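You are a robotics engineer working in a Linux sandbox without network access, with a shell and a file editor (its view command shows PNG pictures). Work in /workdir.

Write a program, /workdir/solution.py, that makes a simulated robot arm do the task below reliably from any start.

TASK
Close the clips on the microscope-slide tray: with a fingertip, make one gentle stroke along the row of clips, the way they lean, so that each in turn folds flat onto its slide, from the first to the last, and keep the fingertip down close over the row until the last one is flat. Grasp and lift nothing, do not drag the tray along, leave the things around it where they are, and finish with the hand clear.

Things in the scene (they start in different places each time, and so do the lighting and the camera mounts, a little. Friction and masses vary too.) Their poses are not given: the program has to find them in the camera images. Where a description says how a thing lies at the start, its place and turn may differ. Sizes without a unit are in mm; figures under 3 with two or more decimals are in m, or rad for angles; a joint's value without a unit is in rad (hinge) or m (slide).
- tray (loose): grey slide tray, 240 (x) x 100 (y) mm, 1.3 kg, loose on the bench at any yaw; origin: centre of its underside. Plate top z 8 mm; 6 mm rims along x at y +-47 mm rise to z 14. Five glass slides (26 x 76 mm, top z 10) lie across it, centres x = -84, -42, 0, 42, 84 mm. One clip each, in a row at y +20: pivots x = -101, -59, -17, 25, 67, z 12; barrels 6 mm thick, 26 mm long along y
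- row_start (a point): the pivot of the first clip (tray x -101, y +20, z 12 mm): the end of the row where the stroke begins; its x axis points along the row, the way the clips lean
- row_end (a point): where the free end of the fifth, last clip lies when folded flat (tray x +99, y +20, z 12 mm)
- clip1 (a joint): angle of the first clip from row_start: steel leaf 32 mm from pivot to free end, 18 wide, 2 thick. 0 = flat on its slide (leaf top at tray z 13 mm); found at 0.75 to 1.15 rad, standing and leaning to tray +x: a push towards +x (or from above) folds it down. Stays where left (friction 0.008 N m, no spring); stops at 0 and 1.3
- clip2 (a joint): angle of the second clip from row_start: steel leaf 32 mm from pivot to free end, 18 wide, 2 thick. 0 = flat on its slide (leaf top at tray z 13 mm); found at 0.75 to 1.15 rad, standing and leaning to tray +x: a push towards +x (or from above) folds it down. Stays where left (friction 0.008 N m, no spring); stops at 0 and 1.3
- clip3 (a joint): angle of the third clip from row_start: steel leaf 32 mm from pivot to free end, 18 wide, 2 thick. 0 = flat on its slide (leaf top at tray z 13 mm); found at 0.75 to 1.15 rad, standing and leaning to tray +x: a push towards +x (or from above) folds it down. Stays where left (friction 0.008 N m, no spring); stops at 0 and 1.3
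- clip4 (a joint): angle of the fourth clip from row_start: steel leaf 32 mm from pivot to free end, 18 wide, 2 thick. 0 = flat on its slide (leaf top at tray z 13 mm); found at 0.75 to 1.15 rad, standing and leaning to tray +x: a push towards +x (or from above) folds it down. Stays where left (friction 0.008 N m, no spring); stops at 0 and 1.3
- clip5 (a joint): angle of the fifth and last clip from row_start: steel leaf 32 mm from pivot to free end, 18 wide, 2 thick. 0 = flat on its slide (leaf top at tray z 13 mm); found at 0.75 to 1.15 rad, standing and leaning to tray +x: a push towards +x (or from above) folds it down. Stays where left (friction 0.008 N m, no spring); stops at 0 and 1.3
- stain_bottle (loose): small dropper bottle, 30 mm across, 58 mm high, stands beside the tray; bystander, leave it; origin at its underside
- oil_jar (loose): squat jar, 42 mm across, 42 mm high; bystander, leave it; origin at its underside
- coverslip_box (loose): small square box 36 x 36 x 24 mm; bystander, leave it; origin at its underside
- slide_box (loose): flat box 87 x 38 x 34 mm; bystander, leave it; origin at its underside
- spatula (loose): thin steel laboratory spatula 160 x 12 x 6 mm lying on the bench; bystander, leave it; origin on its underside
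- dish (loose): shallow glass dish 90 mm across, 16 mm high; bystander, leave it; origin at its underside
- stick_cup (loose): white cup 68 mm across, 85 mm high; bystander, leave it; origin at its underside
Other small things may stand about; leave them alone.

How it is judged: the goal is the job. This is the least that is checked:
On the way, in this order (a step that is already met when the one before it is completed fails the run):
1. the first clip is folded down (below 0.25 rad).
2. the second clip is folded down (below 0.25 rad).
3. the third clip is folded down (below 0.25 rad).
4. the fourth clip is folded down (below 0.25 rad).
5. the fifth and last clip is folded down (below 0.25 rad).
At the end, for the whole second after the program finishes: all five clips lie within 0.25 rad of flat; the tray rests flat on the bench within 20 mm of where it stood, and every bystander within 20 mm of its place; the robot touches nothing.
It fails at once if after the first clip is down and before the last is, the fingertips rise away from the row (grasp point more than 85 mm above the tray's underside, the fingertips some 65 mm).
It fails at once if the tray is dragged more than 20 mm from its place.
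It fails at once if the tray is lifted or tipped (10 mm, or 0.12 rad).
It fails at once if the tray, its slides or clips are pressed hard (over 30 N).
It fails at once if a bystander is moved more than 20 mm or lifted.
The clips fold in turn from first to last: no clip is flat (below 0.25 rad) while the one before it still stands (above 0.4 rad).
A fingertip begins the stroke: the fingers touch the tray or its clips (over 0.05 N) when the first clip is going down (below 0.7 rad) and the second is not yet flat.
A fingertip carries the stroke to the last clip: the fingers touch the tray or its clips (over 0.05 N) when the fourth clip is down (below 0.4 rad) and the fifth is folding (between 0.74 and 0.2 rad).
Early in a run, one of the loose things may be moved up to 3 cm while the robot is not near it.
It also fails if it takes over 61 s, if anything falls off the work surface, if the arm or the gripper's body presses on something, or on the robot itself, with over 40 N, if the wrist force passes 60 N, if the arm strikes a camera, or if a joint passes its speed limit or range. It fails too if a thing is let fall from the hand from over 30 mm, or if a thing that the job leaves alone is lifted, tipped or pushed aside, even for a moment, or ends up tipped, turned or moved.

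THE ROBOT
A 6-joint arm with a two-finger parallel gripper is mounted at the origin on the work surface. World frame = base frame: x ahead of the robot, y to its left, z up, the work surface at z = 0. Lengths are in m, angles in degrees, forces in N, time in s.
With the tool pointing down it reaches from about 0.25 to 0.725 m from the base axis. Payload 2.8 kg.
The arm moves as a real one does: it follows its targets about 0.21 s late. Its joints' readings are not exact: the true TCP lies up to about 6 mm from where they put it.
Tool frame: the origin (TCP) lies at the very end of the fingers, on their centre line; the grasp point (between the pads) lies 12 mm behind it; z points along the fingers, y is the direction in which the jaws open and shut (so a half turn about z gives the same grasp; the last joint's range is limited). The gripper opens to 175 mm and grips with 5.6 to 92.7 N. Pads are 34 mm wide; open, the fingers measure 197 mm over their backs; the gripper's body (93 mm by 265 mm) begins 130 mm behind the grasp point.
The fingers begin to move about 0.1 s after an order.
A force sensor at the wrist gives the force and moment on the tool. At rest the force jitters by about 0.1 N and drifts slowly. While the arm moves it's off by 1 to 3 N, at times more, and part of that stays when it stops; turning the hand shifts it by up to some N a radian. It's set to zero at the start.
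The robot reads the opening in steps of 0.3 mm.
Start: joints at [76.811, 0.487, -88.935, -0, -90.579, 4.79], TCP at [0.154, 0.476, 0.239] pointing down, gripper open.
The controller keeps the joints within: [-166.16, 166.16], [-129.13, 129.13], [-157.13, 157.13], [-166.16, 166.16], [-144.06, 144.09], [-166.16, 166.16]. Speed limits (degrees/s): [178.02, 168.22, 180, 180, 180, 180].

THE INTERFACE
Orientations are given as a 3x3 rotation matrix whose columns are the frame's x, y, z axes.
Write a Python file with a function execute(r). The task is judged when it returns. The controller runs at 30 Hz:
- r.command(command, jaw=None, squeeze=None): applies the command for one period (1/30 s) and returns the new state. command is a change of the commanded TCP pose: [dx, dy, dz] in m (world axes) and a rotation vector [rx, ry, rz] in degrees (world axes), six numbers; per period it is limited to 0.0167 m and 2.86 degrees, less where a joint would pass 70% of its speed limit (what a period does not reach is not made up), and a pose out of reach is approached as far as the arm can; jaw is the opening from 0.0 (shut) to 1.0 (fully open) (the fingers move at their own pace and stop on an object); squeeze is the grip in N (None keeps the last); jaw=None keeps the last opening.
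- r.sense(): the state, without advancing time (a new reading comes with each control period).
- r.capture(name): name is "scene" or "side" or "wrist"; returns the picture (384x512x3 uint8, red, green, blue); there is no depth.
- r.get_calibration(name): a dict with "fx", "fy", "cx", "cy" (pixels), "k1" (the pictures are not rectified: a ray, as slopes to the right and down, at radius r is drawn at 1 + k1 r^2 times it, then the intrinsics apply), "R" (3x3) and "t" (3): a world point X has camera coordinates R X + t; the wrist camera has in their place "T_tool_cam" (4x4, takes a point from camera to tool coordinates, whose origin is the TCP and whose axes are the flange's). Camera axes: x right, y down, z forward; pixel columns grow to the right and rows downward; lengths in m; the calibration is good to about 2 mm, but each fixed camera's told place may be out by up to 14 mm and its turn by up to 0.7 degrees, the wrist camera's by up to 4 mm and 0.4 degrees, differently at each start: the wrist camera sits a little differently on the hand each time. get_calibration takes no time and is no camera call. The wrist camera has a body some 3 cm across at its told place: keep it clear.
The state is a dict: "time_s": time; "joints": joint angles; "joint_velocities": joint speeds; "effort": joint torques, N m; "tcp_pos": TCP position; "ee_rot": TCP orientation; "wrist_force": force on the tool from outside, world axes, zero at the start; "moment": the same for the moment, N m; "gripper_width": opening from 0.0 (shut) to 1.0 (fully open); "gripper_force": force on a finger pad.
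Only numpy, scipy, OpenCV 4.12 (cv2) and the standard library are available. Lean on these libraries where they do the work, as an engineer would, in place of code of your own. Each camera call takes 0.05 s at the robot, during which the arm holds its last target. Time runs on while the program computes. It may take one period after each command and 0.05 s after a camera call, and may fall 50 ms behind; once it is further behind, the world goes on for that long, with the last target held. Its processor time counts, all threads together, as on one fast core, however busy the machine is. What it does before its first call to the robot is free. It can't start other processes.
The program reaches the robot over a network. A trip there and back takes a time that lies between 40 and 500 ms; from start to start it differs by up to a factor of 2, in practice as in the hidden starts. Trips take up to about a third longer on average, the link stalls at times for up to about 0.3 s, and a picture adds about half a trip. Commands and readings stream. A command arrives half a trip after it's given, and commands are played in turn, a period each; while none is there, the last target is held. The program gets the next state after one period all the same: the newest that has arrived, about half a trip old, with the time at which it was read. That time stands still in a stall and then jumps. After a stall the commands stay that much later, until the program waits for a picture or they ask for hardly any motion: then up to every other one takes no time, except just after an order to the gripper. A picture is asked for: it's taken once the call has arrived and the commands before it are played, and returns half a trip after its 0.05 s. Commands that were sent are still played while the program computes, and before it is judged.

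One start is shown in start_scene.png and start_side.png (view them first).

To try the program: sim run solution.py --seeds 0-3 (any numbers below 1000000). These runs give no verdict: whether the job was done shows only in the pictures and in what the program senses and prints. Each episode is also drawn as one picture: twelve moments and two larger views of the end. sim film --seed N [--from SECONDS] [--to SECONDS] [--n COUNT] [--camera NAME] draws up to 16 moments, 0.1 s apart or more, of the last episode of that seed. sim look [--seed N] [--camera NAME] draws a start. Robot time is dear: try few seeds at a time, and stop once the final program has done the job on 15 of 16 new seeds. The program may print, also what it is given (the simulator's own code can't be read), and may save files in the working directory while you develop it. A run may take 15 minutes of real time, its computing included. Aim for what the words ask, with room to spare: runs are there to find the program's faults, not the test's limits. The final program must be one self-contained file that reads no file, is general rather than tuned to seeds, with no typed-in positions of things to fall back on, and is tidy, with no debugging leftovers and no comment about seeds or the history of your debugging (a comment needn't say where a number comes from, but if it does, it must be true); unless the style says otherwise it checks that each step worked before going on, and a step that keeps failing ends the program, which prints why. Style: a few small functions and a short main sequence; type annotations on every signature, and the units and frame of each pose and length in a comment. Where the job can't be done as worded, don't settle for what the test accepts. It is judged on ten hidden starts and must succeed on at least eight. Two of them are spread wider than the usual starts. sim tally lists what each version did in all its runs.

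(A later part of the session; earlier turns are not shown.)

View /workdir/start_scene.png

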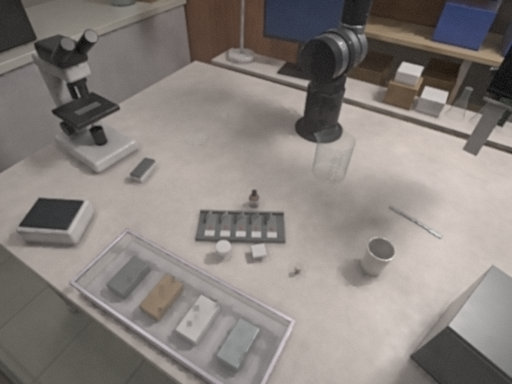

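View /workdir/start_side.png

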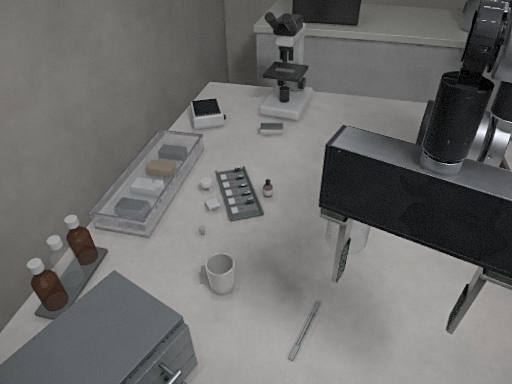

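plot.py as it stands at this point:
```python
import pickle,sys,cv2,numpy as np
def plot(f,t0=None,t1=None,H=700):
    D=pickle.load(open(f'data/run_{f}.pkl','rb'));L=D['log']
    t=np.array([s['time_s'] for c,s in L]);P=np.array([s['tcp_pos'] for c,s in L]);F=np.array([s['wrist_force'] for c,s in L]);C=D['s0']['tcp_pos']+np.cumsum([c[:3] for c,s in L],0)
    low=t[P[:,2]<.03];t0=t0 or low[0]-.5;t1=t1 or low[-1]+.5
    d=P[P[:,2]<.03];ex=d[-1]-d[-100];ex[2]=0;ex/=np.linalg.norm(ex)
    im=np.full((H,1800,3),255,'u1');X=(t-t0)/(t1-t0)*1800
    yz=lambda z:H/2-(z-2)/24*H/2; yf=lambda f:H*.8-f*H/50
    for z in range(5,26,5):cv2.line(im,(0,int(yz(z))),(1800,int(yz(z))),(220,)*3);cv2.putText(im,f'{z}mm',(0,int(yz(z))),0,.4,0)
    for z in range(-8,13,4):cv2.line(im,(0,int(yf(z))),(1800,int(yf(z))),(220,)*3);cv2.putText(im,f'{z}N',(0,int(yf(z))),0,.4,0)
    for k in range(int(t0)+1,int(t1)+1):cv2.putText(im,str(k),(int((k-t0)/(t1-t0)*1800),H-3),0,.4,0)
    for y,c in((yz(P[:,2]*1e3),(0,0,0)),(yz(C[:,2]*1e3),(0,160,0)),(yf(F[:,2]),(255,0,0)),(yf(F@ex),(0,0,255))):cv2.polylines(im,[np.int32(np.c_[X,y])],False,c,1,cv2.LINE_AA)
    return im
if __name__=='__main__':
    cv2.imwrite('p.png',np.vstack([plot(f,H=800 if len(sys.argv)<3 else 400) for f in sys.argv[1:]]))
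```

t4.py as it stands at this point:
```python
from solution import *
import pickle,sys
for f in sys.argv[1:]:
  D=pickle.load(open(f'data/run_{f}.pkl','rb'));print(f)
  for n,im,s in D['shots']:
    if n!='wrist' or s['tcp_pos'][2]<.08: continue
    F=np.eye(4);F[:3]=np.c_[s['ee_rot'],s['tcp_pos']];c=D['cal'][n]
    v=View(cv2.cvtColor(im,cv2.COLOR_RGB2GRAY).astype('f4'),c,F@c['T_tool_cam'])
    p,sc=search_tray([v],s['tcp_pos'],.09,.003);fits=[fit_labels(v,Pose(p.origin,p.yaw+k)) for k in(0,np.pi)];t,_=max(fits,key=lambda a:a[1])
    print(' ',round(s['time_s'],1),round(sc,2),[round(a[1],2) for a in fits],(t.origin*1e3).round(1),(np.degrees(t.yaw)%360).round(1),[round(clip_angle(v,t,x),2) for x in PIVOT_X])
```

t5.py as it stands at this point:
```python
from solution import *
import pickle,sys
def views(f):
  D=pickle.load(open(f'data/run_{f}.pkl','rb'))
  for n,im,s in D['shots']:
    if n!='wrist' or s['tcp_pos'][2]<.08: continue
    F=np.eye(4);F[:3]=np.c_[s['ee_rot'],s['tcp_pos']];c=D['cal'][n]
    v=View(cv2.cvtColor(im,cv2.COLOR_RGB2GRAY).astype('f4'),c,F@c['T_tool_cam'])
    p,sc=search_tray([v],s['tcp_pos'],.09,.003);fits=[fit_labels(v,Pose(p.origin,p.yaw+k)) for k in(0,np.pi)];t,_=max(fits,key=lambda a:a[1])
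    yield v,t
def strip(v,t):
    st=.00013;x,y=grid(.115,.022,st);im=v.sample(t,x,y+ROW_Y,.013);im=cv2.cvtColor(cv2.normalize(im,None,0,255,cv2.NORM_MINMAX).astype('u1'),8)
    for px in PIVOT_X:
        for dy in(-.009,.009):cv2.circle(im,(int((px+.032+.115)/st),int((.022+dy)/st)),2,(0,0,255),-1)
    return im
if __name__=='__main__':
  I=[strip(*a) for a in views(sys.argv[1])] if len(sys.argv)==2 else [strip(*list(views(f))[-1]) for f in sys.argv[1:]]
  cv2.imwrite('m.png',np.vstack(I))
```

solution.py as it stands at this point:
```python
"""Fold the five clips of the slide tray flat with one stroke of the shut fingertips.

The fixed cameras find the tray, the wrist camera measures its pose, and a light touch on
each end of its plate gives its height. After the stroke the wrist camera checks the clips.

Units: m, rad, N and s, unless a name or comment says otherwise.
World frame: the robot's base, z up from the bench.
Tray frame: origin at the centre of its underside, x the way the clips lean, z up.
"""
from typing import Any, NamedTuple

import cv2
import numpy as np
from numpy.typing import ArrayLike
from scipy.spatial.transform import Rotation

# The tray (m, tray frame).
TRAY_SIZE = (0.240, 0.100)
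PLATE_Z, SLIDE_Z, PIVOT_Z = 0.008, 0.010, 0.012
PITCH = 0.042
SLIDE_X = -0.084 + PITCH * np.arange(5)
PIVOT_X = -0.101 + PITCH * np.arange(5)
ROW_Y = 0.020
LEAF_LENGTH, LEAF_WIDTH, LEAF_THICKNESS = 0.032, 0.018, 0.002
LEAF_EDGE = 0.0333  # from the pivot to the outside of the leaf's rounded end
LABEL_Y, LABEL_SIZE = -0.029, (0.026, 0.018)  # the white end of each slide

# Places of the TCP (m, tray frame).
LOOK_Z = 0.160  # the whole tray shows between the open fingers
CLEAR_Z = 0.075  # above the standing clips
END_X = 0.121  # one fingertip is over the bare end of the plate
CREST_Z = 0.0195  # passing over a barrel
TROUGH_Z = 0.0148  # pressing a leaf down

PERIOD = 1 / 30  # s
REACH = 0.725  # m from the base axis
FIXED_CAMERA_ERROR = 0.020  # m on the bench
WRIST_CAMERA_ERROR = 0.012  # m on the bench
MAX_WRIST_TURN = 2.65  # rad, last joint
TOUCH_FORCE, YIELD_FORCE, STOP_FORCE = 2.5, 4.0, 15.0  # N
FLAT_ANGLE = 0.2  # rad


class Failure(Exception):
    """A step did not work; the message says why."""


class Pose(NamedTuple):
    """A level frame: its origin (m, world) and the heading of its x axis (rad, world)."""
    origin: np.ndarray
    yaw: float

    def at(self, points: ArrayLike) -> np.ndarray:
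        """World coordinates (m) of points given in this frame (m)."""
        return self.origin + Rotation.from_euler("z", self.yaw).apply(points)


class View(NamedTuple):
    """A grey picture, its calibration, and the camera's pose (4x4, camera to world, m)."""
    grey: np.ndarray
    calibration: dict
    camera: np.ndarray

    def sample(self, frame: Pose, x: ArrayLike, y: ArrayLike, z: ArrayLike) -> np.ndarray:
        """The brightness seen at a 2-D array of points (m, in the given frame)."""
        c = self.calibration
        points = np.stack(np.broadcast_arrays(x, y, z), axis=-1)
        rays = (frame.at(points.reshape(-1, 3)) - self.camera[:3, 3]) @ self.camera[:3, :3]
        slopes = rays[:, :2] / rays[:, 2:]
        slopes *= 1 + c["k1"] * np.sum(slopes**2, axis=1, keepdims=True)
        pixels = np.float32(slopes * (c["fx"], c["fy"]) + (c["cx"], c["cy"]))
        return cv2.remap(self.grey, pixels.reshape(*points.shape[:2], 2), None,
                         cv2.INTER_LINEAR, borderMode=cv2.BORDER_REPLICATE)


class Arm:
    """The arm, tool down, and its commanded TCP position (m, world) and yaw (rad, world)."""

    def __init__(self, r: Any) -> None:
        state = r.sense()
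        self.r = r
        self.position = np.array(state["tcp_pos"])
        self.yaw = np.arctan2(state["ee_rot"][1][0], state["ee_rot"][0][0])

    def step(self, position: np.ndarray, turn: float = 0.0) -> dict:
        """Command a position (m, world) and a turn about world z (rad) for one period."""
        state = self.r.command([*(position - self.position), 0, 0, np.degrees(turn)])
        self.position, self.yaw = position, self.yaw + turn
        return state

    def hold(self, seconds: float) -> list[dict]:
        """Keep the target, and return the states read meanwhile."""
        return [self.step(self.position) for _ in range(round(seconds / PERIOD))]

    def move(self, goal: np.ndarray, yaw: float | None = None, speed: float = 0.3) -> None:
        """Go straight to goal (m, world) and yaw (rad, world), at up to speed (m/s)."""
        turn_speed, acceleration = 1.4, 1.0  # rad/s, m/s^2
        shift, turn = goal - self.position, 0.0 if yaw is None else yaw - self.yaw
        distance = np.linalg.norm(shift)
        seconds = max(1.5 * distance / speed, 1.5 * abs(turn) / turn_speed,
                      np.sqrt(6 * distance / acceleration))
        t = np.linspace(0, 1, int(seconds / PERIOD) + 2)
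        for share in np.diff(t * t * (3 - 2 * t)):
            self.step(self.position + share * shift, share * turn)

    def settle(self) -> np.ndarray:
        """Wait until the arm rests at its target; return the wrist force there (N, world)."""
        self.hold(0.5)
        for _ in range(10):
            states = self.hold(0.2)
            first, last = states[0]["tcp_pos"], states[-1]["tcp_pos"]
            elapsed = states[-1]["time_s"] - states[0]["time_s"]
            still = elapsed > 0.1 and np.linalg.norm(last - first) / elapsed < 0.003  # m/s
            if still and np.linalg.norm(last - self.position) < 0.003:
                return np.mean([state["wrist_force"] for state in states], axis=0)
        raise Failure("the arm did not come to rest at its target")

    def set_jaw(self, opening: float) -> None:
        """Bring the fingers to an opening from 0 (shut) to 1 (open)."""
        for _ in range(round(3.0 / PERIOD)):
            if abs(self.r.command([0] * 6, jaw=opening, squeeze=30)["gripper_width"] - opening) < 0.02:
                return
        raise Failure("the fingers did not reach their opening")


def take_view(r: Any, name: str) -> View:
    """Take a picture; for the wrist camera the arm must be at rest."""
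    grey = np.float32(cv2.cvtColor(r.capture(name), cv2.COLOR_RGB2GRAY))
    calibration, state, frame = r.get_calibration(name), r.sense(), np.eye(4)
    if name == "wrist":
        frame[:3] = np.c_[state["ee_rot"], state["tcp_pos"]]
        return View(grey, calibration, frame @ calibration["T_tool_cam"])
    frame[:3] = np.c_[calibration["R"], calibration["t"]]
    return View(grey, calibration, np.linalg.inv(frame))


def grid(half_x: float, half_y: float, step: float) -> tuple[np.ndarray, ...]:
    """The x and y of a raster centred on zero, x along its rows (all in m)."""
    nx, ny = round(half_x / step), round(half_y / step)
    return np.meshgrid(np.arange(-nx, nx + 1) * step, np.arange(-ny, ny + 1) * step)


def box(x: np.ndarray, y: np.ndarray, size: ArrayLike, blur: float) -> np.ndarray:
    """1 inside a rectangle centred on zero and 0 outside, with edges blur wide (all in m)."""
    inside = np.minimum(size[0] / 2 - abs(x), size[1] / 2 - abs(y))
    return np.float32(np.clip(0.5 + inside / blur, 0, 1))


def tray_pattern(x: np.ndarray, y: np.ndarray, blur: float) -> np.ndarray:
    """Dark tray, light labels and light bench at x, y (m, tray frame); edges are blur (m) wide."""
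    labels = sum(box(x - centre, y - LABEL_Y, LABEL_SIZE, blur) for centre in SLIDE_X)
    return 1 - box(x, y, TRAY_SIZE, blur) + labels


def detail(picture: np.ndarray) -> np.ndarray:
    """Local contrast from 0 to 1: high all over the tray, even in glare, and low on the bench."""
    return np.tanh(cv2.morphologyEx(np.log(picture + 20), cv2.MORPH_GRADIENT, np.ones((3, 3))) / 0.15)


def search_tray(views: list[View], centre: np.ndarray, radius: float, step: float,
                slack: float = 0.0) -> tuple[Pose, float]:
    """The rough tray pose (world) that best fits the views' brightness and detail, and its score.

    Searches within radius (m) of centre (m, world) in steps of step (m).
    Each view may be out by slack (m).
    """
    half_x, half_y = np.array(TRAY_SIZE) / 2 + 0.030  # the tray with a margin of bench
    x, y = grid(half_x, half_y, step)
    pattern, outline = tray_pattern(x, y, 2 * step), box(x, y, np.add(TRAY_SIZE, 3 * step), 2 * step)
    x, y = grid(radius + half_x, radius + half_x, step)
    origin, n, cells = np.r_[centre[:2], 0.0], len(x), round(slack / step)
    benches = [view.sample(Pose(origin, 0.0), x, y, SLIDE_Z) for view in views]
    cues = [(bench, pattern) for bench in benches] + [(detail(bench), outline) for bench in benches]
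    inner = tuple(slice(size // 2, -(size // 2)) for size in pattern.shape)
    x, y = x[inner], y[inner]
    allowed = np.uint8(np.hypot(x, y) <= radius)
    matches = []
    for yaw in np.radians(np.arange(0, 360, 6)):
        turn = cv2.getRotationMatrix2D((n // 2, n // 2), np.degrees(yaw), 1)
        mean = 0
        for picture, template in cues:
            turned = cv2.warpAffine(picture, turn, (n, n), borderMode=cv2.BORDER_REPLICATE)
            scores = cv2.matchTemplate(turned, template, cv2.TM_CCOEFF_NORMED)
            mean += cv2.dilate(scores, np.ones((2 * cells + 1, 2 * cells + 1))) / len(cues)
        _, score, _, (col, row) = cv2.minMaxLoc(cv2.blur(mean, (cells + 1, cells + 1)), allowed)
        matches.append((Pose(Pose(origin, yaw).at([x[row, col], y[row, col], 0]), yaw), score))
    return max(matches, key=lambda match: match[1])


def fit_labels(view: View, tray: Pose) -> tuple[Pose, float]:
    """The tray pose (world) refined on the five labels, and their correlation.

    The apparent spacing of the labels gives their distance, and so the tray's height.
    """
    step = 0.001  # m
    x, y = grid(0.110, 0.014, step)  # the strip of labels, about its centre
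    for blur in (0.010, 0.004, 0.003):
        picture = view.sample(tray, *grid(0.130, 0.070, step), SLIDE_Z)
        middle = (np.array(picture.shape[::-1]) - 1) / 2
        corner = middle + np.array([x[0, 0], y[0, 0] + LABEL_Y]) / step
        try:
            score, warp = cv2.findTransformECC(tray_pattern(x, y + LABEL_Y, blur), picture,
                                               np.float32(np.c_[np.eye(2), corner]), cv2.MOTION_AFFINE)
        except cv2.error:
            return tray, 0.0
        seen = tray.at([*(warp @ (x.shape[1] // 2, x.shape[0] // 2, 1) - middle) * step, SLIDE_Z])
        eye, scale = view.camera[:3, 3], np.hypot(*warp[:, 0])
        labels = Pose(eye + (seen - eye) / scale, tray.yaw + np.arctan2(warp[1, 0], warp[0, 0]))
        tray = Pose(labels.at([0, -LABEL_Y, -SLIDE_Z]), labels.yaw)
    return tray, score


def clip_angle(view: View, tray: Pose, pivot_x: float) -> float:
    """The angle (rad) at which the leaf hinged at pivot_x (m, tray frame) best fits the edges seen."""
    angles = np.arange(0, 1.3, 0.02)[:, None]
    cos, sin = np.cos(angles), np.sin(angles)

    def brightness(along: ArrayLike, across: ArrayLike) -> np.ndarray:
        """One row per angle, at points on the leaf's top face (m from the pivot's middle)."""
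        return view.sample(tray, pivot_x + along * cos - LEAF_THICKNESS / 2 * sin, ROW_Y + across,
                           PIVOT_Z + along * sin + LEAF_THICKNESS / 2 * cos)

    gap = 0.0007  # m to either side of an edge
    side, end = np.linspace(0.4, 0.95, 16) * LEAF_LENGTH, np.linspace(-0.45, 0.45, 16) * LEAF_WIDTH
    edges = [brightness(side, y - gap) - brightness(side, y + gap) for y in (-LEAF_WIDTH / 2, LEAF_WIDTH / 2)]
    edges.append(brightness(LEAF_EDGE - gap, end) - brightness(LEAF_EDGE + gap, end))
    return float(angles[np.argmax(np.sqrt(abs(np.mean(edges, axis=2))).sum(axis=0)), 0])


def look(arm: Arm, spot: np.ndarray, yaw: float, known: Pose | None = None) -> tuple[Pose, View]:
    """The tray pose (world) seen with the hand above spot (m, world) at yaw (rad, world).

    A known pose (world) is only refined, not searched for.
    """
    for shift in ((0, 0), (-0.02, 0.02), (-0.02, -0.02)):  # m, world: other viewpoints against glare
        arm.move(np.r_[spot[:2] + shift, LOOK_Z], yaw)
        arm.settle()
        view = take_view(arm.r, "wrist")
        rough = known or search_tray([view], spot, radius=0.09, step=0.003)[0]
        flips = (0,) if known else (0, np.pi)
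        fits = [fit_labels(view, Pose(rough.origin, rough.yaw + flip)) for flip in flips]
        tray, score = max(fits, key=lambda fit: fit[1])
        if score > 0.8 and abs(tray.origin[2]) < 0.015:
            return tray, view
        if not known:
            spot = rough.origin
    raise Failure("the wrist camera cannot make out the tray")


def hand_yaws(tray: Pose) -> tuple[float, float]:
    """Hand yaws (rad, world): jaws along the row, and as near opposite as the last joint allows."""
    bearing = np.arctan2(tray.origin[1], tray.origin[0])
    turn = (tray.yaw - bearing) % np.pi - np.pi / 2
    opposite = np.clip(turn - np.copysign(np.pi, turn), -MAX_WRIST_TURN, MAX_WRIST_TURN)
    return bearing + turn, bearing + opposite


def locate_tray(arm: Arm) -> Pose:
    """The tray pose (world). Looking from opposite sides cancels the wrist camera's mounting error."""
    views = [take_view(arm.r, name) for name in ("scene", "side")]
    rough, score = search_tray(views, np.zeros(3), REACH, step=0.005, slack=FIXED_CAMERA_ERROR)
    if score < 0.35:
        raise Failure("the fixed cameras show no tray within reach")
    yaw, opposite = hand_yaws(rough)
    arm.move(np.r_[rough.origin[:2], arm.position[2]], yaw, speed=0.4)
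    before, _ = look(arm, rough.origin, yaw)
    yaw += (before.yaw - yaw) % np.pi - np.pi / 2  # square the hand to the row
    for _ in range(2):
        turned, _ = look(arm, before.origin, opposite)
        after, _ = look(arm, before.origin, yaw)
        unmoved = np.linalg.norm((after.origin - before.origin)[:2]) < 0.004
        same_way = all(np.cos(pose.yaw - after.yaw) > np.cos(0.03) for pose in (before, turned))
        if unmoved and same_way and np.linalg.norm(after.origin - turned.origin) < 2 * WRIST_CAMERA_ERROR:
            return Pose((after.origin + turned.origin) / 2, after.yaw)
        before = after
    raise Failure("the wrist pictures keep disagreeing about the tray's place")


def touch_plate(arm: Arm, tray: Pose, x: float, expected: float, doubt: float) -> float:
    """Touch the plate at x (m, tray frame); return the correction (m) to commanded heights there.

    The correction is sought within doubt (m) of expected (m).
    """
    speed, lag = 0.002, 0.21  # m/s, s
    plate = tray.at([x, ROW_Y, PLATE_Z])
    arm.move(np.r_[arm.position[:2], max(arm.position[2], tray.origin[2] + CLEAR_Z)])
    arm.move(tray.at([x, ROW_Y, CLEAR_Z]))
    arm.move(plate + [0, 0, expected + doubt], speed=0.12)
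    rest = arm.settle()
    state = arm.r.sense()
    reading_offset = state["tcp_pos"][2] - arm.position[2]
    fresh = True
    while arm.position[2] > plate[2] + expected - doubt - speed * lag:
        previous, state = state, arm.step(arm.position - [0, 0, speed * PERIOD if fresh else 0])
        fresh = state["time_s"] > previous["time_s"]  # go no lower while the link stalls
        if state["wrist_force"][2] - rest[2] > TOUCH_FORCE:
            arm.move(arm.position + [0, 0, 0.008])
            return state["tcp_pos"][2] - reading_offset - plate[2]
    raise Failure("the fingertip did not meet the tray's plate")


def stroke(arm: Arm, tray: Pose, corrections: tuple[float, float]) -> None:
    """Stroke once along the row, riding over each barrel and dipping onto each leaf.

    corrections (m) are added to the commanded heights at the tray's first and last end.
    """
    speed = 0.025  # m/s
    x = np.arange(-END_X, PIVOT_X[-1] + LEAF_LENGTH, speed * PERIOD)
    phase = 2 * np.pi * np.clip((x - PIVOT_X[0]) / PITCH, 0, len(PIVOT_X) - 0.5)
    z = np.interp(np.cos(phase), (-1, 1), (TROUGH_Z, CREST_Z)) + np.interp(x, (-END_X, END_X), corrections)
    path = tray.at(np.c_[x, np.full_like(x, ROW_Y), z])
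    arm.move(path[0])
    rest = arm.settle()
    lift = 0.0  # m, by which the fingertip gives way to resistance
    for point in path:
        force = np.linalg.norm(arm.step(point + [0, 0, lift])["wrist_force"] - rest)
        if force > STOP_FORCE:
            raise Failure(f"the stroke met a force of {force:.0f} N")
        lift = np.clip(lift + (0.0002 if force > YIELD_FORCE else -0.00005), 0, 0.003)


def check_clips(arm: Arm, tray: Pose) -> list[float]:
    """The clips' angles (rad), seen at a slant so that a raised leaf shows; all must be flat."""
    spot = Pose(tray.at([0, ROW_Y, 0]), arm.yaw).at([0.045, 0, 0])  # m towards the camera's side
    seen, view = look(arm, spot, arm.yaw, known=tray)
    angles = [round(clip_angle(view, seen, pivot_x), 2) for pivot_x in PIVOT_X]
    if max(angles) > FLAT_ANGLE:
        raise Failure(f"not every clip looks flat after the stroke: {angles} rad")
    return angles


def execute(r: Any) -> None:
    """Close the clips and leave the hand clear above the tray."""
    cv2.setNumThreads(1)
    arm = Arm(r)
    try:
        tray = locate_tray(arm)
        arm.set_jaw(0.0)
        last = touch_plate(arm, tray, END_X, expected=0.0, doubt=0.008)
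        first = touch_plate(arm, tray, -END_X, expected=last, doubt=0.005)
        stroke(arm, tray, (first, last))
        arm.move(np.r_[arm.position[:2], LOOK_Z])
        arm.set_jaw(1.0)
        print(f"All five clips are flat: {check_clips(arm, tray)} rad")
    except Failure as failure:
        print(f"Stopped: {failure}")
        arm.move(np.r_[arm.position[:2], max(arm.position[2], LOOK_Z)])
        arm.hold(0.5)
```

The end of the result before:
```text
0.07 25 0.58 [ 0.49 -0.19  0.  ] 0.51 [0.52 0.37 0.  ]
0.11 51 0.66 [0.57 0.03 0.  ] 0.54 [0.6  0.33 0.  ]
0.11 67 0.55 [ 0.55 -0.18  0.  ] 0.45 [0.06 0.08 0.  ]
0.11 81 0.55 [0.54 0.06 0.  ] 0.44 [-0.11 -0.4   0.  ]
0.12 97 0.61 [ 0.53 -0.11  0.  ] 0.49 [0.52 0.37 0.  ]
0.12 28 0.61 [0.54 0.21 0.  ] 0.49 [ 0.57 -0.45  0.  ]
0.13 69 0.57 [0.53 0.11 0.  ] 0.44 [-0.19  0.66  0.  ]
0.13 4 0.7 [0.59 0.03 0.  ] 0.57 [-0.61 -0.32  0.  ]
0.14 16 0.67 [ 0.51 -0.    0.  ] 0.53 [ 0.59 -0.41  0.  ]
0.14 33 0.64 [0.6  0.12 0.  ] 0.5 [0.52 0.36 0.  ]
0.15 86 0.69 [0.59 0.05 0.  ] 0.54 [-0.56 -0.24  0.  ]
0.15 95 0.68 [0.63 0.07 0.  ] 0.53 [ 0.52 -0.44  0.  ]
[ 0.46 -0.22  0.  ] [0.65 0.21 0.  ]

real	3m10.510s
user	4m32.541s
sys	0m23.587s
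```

```bash
cd /workdir; cat solution.py rec.txt > dev.py; (for s in 25 81 50; do sim run dev.py --seeds $s; done
sed 's/^    yaw, opposite = hand_yaws(rough)/    rough = Pose(rough.at([0.04, 0, 0]), rough.yaw)\n&/' dev.py > dev_shift.py; sim run dev_shift.py --seeds 56) | tee hard.txt
R=$(grep -o 'run_[0-9]*' hard.txt | cut -c5-); python3 plot.py $R; python3 t4.py $R; python3 t5.py $R
```

View /workdir/p.png

View /workdir/m.png

```text
seed 25: ran (43.38 s, 0.99 s of it while the program computed)
  peaks (forces smoothed over 0.04 s; joint_speed as a share of its limit): {'wrist_N': 7.22, 'joint_speed': 0.44}
  printed:
    All five clips are flat: [0.0, 0.0, 0.0, 0.0, 0.0] rad
    data/run_93822.pkl
seed 25 drawn, picture: /workdir/pics/film_6_25.png
1 run
seed 81: ran (44.06 s, 0.81 s of it while the program computed)
  peaks (forces smoothed over 0.04 s; joint_speed as a share of its limit): {'wrist_N': 8.49, 'joint_speed': 0.44}
  printed:
    All five clips are flat: [0.02, 0.0, 0.0, 0.0, 0.04] rad
    data/run_15748.pkl
seed 81 drawn, picture: /workdir/pics/film_7_81.png
1 run
seed 50: ran (42.43 s, 1.07 s of it while the program computed)
  peaks (forces smoothed over 0.04 s; joint_speed as a share of its limit): {'wrist_N': 7.38, 'joint_speed': 0.44}
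  printed:
    All five clips are flat: [0.0, 0.0, 0.0, 0.0, 0.04] rad
    data/run_23470.pkl
seed 50 drawn, picture: /workdir/pics/film_8_50.png
1 run
seed 56: ran (42.77 s, 1.17 s of it while the program computed)
  peaks (forces smoothed over 0.04 s; joint_speed as a share of its limit): {'wrist_N': 7.16, 'joint_speed': 0.44}
  printed:
    All five clips are flat: [0.0, 0.0, 0.0, 0.0, 0.02] rad
    data/run_40004.pkl
seed 56 drawn, picture: /workdir/pics/film_9_56.png
1 run
93822
  5.7 0.63 [0.93, 0.41] [ 500.9 -215.2   -2.4] 72.1 [1.16, 0.82, 0.84, 1.14, 0.98]
  9.6 0.63 [0.91, 0.0] [ 502.8 -222.2   -2.7] 72.1 [1.22, 0.84, 0.84, 1.16, 1.0]
  13.6 0.62 [0.9, 0.0] [ 500.9 -215.1   -2.3] 72.0 [0.92, 0.82, 0.84, 1.12, 0.98]
  42.0 0.62 [0.94, 0.69] [ 501.1 -215.1   -2.5] 72.1 [0.0, 0.0, 0.0, 0.0, 0.0]
15748
  4.8 0.67 [0.96, 0.6] [520.2  43.3  -0. ] 68.3 [1.0, 0.82, 0.78, 0.72, 0.76]
  9.1 0.68 [0.96, 0.7] [ 5.198e+02  4.870e+01 -4.000e-01] 68.3 [1.18, 0.9, 0.86, 0.8, 0.88]
  13.4 0.68 [0.97, 0.63] [520.5  43.1  -0. ] 68.3 [1.02, 0.82, 0.78, 0.82, 0.76]
  42.7 0.58 [0.96, 0.75] [5.207e+02 4.350e+01 2.000e-01] 68.2 [0.0, 0.0, 0.0, 0.0, 0.04]
23470
  4.5 0.7 [0.97, 0.72] [514.9 163.2  -2.3] 85.1 [1.02, 0.88, 1.06, 0.76, 0.84]
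  8.7 0.7 [0.95, 0.63] [515.9 164.4  -2.3] 85.2 [1.08, 0.86, 1.02, 0.76, 0.84]
  12.9 0.7 [0.97, 0.73] [515.  163.1  -2.1] 85.0 [1.02, 0.86, 1.04, 0.74, 0.86]
  41.1 0.64 [0.97, 0.81] [515.  163.5  -2.3] 85.0 [0.0, 0.0, 0.0, 0.0, 0.04]
40004
  5.2 0.64 [0.94, 0.6] [ 503.5 -165.3   -4. ] 101.7 [0.94, 0.9, 0.9, 1.14, 0.92]
  9.8 0.69 [0.93, 0.72] [ 497.8 -163.3   -3.6] 101.5 [1.24, 1.0, 1.02, 1.16, 0.98]
  14.0 0.64 [0.93, 0.58] [ 504.3 -164.9   -3.7] 101.7 [0.96, 0.96, 0.94, 1.12, 0.94]
  41.4 0.6 [0.91, 0.71] [ 504.  -164.8   -3.8] 101.7 [0.0, 0.0, 0.0, 0.0, 0.02]
```

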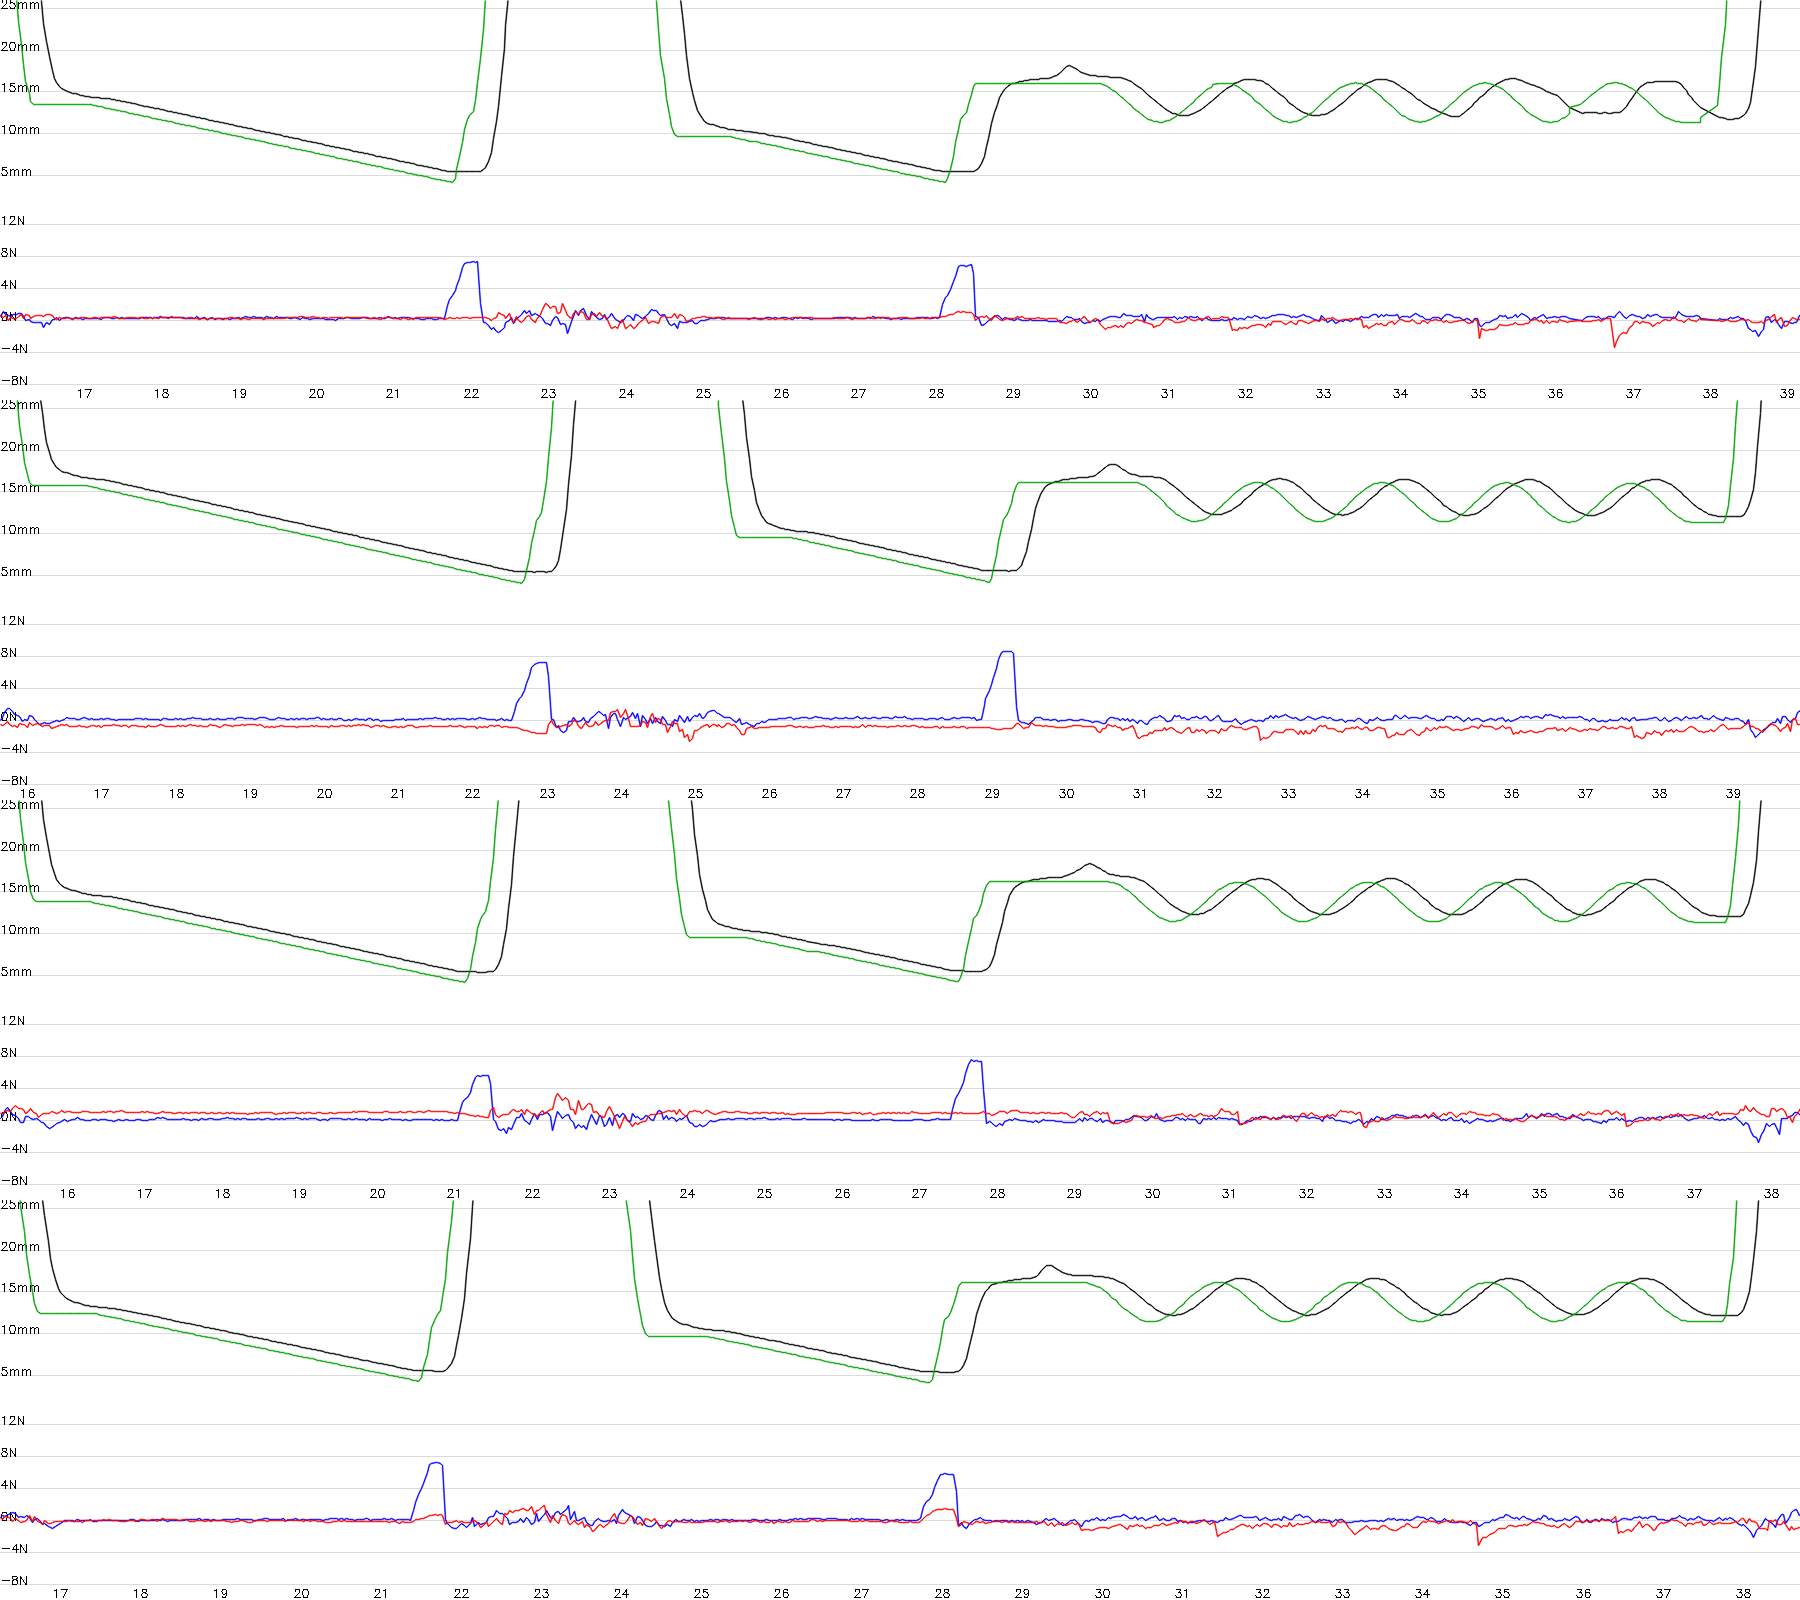

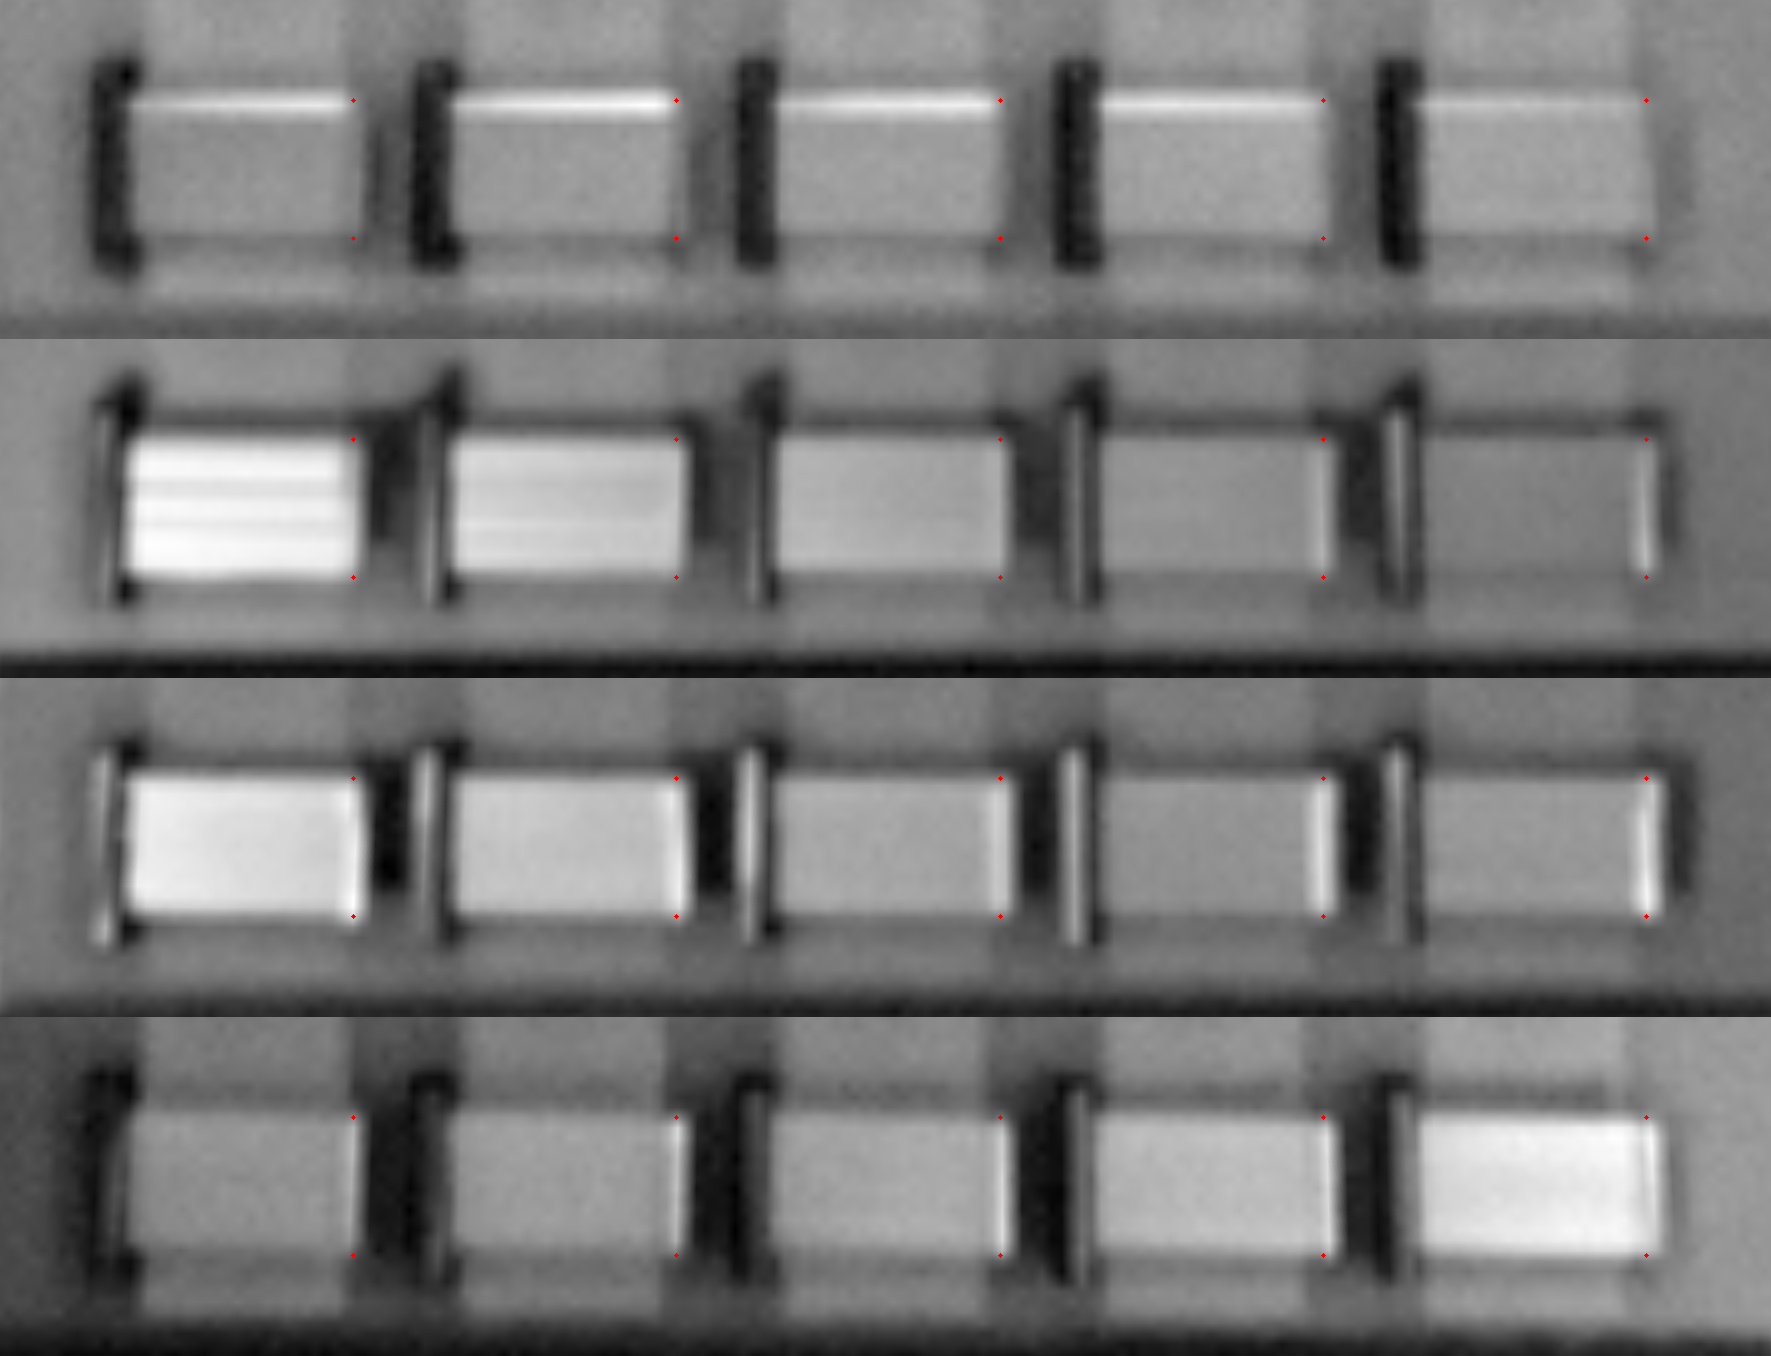

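```bash
cd /workdir; sed -i 's/^CREST_Z = 0.0195/CREST_Z = 0.0200/; s/^TROUGH_Z = 0.0148 .*/TROUGH_Z = 0.0151  # pressing a leaf down, still just above the tops of the barrels/' solution.py; sim run solution.py --seeds 1000-1003; sim film --seed 1000 --from 29 --to 39 --n 12 --camera wrist
```

```text
seed 1000: ran (44.47 s, 1.27 s of it while the program computed)
  peaks (forces smoothed over 0.04 s; joint_speed as a share of its limit): {'wrist_N': 8.66, 'joint_speed': 0.44}
  printed:
    All five clips are flat: [0.12, 0.16, 0.14, 0.14, 0.12] rad
seed 1001: ran (43.81 s, 1.03 s of it while the program computed)
  peaks (forces smoothed over 0.04 s; joint_speed as a share of its limit): {'wrist_N': 7.05, 'joint_speed': 0.44}
  printed:
    All five clips are flat: [0.06, 0.08, 0.12, 0.14, 0.14] rad
seed 1002: ran (45.08 s, 0.89 s of it while the program computed)
  peaks (forces smoothed over 0.04 s; joint_speed as a share of its limit): {'wrist_N': 5.93, 'joint_speed': 0.44}
  printed:
    All five clips are flat: [0.0, 0.0, 0.04, 0.06, 0.08] rad
seed 1003: ran (43.34 s, 0.97 s of it while the program computed)
  peaks (forces smoothed over 0.04 s; joint_speed as a share of its limit): {'wrist_N': 8.35, 'joint_speed': 0.44}
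  printed:
    All five clips are flat: [0.04, 0.0, 0.0, 0.0, 0.0] rad
seed 1000 drawn, picture: /workdir/pics/film_13_1000.png
seed 1001 drawn, picture: /workdir/pics/film_13_1001.png
seed 1002 drawn, picture: /workdir/pics/film_13_1002.png
seed 1003 drawn, picture: /workdir/pics/film_13_1003.png
4 run
picture: /workdir/pics/part_0_1000.png
```

```bash
cd /workdir; cat > t8.py <<'E'
import solution as S, numpy as np
from t5 import views
R="62980 62983 02542 19843 93822 15748 23470 40004".split()
V={f:list(views(f)) for f in R}
for ly in(-.029,-.0285,-.028,-.0275):
    S.LABEL_Y=ly;d=[];print('LABEL_Y',ly)
    for f in R:
        A=[]
        for v,t in V[f]:
            t,_=S.fit_labels(v,t);side=S.Pose(np.zeros(3),-t.yaw).at(v.camera[:3,3]-t.origin)[1]
            A.append((side,np.array([S.clip_angle(v,t,x) for x in S.PIVOT_X])))
        d.append(np.sign(A[0][0])*(A[0][1]-A[1][1]));print('  ',f,'camera y %+.2f'%A[-1][0],A[-1][1].round(2))
    print('   standing clips, +y view minus -y view: mean %.3f median %.3f'%(np.mean(d),np.median(d)))
E
python3 t8.py
```

View /workdir/pics/part_0_1000.png

```text
LABEL_Y -0.029
   62980 camera y +0.09 [0.08 0.1  0.12 0.12 0.08]
   62983 camera y -0.10 [0. 0. 0. 0. 0.]
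   02542 camera y -0.10 [0.02 0.   0.   0.   0.  ]
   19843 camera y -0.10 [0. 0. 0. 0. 0.]
   93822 camera y -0.10 [0. 0. 0. 0. 0.]
   15748 camera y -0.09 [0.   0.   0.   0.   0.04]
   23470 camera y -0.10 [0.   0.   0.   0.   0.04]
   40004 camera y -0.09 [0.   0.   0.   0.   0.02]
   standing clips, +y view minus -y view: mean 0.054 median 0.020
LABEL_Y -0.0285
   62980 camera y +0.09 [0.04 0.04 0.04 0.04 0.04]
   62983 camera y -0.09 [0.   0.   0.02 0.04 0.04]
   02542 camera y -0.10 [0.04 0.02 0.02 0.02 0.02]
   19843 camera y -0.10 [0.04 0.   0.   0.04 0.  ]
   93822 camera y -0.10 [0. 0. 0. 0. 0.]
   15748 camera y -0.09 [0.06 0.06 0.   0.   0.  ]
   23470 camera y -0.10 [0.   0.   0.02 0.02 0.08]
   40004 camera y -0.09 [0.   0.   0.06 0.06 0.08]
   standing clips, +y view minus -y view: mean 0.038 median 0.020
LABEL_Y -0.028
   62980 camera y +0.09 [0. 0. 0. 0. 0.]
   62983 camera y -0.09 [0.04 0.04 0.08 0.12 0.12]
   02542 camera y -0.10 [0.1  0.08 0.06 0.06 0.06]
   19843 camera y -0.10 [0.04 0.04 0.06 0.1  0.04]
   93822 camera y -0.10 [0.04 0.02 0.04 0.04 0.02]
   15748 camera y -0.09 [0.1  0.12 0.06 0.02 0.  ]
   23470 camera y -0.10 [0.06 0.06 0.08 0.1  0.12]
   40004 camera y -0.09 [0.06 0.08 0.12 0.12 0.14]
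   standing clips, +y view minus -y view: mean 0.008 median 0.000
LABEL_Y -0.0275
   62980 camera y +0.10 [0. 0. 0. 0. 0.]
   62983 camera y -0.09 [0.06 0.1  0.14 0.16 0.2 ]
   02542 camera y -0.10 [0.12 0.12 0.08 0.08 0.08]
   19843 camera y -0.10 [0.06 0.06 0.1  0.16 0.16]
   93822 camera y -0.10 [0.04 0.06 0.1  0.12 0.06]
   15748 camera y -0.09 [0.1  0.12 0.14 0.1  0.06]
   23470 camera y -0.09 [0.06 0.08 0.12 0.14 0.2 ]
   40004 camera y -0.09 [0.08 0.1  0.14 0.18 0.24]
   standing clips, +y view minus -y view: mean -0.025 median -0.030
```

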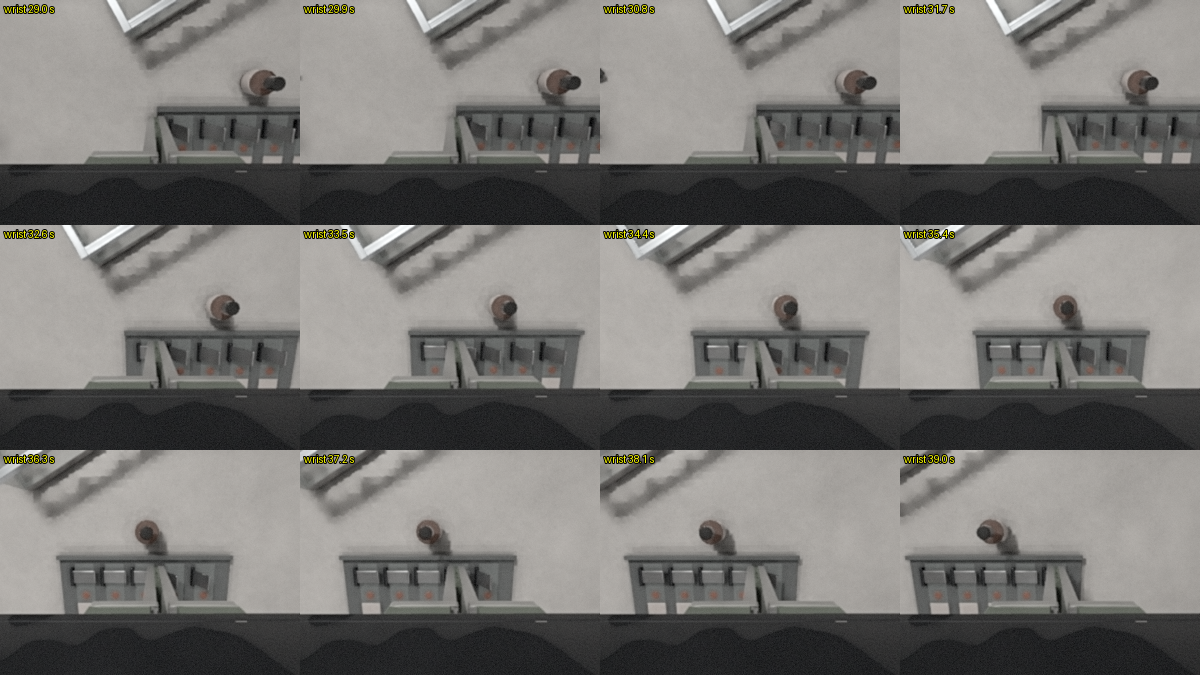

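```bash
cd /workdir; sed -i 's/^LABEL_Y, LABEL_SIZE = -0.029,/LABEL_Y, LABEL_SIZE = -0.0284,/' solution.py; : > final.txt
for b in 2000-2003 2004-2007 2008-2011 2012-2015; do sim run solution.py --seeds $b > b.txt; cat b.txt >> final.txt; [ $(grep -c "All five" b.txt) = 4 ] || break; done; grep -v "printed:" final.txt; sim tally
```

```text
seed 2000: ran (43.84 s, 1.08 s of it while the program computed)
  peaks (forces smoothed over 0.04 s; joint_speed as a share of its limit): {'wrist_N': 7.14, 'joint_speed': 0.44}
    All five clips are flat: [0.1, 0.14, 0.1, 0.06, 0.0] rad
seed 2001: ran (43.99 s, 0.84 s of it while the program computed)
  peaks (forces smoothed over 0.04 s; joint_speed as a share of its limit): {'wrist_N': 6.63, 'joint_speed': 0.44}
    All five clips are flat: [0.0, 0.0, 0.04, 0.04, 0.04] rad
seed 2002: ran (43.03 s, 1.0 s of it while the program computed)
  peaks (forces smoothed over 0.04 s; joint_speed as a share of its limit): {'wrist_N': 6.75, 'joint_speed': 0.44}
    All five clips are flat: [0.04, 0.02, 0.0, 0.04, 0.06] rad
seed 2003: ran (40.73 s, 0.78 s of it while the program computed)
  peaks (forces smoothed over 0.04 s; joint_speed as a share of its limit): {'wrist_N': 8.01, 'joint_speed': 0.44}
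    All five clips are flat: [0.06, 0.06, 0.1, 0.1, 0.02] rad
seed 2000 drawn, picture: /workdir/pics/film_17_2000.png
seed 2001 drawn, picture: /workdir/pics/film_17_2001.png
seed 2002 drawn, picture: /workdir/pics/film_17_2002.png
seed 2003 drawn, picture: /workdir/pics/film_17_2003.png
4 run
seed 2004: ran (41.7 s, 0.97 s of it while the program computed)
  peaks (forces smoothed over 0.04 s; joint_speed as a share of its limit): {'wrist_N': 8.65, 'joint_speed': 0.44}
    All five clips are flat: [0.06, 0.06, 0.08, 0.1, 0.06] rad
seed 2005: ran (44.28 s, 0.97 s of it while the program computed)
  peaks (forces smoothed over 0.04 s; joint_speed as a share of its limit): {'wrist_N': 7.21, 'joint_speed': 0.45}
    All five clips are flat: [0.08, 0.0, 0.0, 0.0, 0.0] rad
seed 2006: ran (44.08 s, 0.92 s of it while the program computed)
  peaks (forces smoothed over 0.04 s; joint_speed as a share of its limit): {'wrist_N': 7.13, 'joint_speed': 0.44}
    All five clips are flat: [0.02, 0.02, 0.04, 0.04, 0.06] rad
seed 2007: ran (42.68 s, 0.94 s of it while the program computed)
  peaks (forces smoothed over 0.04 s; joint_speed as a share of its limit): {'wrist_N': 6.44, 'joint_speed': 0.44}
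    All five clips are flat: [0.06, 0.08, 0.08, 0.08, 0.06] rad
seed 2004 drawn, picture: /workdir/pics/film_21_2004.png
seed 2005 drawn, picture: /workdir/pics/film_21_2005.png
seed 2006 drawn, picture: /workdir/pics/film_21_2006.png
seed 2007 drawn, picture: /workdir/pics/film_21_2007.png
4 run
seed 2008: ran (44.15 s, 1.07 s of it while the program computed)
  peaks (forces smoothed over 0.04 s; joint_speed as a share of its limit): {'wrist_N': 7.87, 'joint_speed': 0.44}
    All five clips are flat: [0.06, 0.06, 0.06, 0.06, 0.06] rad
seed 2009: ran (43.43 s, 0.88 s of it while the program computed)
  peaks (forces smoothed over 0.04 s; joint_speed as a share of its limit): {'wrist_N': 7.32, 'joint_speed': 0.44}
    All five clips are flat: [0.04, 0.0, 0.0, 0.0, 0.0] rad
seed 2010: ran (42.42 s, 0.97 s of it while the program computed)
  peaks (forces smoothed over 0.04 s; joint_speed as a share of its limit): {'wrist_N': 6.82, 'joint_speed': 0.44}
    All five clips are flat: [0.02, 0.04, 0.06, 0.08, 0.06] rad
seed 2011: ran (43.34 s, 1.02 s of it while the program computed)
  peaks (forces smoothed over 0.04 s; joint_speed as a share of its limit): {'wrist_N': 6.98, 'joint_speed': 0.44}
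    All five clips are flat: [0.0, 0.0, 0.0, 0.04, 0.02] rad
seed 2008 drawn, picture: /workdir/pics/film_25_2008.png
seed 2009 drawn, picture: /workdir/pics/film_25_2009.png
seed 2010 drawn, picture: /workdir/pics/film_25_2010.png
seed 2011 drawn, picture: /workdir/pics/film_25_2011.png
4 run
seed 2012: ran (43.67 s, 0.75 s of it while the program computed)
  peaks (forces smoothed over 0.04 s; joint_speed as a share of its limit): {'wrist_N': 6.92, 'joint_speed': 0.44}
    All five clips are flat: [0.0, 0.0, 0.04, 0.06, 0.02] rad
seed 2013: ran (42.83 s, 1.0 s of it while the program computed)
  peaks (forces smoothed over 0.04 s; joint_speed as a share of its limit): {'wrist_N': 7.51, 'joint_speed': 0.44}
    All five clips are flat: [0.04, 0.04, 0.0, 0.0, 0.0] rad
seed 2014: ran (41.85 s, 0.87 s of it while the program computed)
  peaks (forces smoothed over 0.04 s; joint_speed as a share of its limit): {'wrist_N': 7.78, 'joint_speed': 0.44}
    All five clips are flat: [0.04, 0.2, 0.14, 0.0, 0.04] rad
seed 2015: ran (44.54 s, 1.15 s of it while the program computed)
  peaks (forces smoothed over 0.04 s; joint_speed as a share of its limit): {'wrist_N': 7.42, 'joint_speed': 0.44}
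    All five clips are flat: [0.02, 0.02, 0.04, 0.06, 0.06] rad
seed 2012 drawn, picture: /workdir/pics/film_29_2012.png
seed 2013 drawn, picture: /workdir/pics/film_29_2013.png
seed 2014 drawn, picture: /workdir/pics/film_29_2014.png
seed 2015 drawn, picture: /workdir/pics/film_29_2015.png
4 run
version 1, probe.py: 1 runs, on seeds 1; peak wrist force 2 N, highest fall 0 mm, largest shift of a thing to be left alone 0 mm
version 2, dev.py: 1 runs, on seeds 1; peak wrist force 7 N, highest fall 0 mm, largest shift of a thing to be left alone 0 mm
version 3, dev.py: 3 runs, on seeds 11,20,31; peak wrist force 8 N, highest fall 0 mm, largest shift of a thing to be left alone 0 mm
version 4, dev.py: 3 runs, on seeds 25,50,81; peak wrist force 8 N, highest fall 0 mm, largest shift of a thing to be left alone 0 mm
version 5, dev_shift.py: 1 runs, on seeds 56; peak wrist force 7 N, highest fall 0 mm, largest shift of a thing to be left alone 0 mm
version 6, solution.py: 4 runs, on seeds 1000-1003; peak wrist force 9 N, highest fall 0 mm, largest shift of a thing to be left alone 0 mm
version 7, solution.py as it stands: 16 runs, on seeds 2000-2015; peak wrist force 9 N, highest fall 0 mm, largest shift of a thing to be left alone 0 mm
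```

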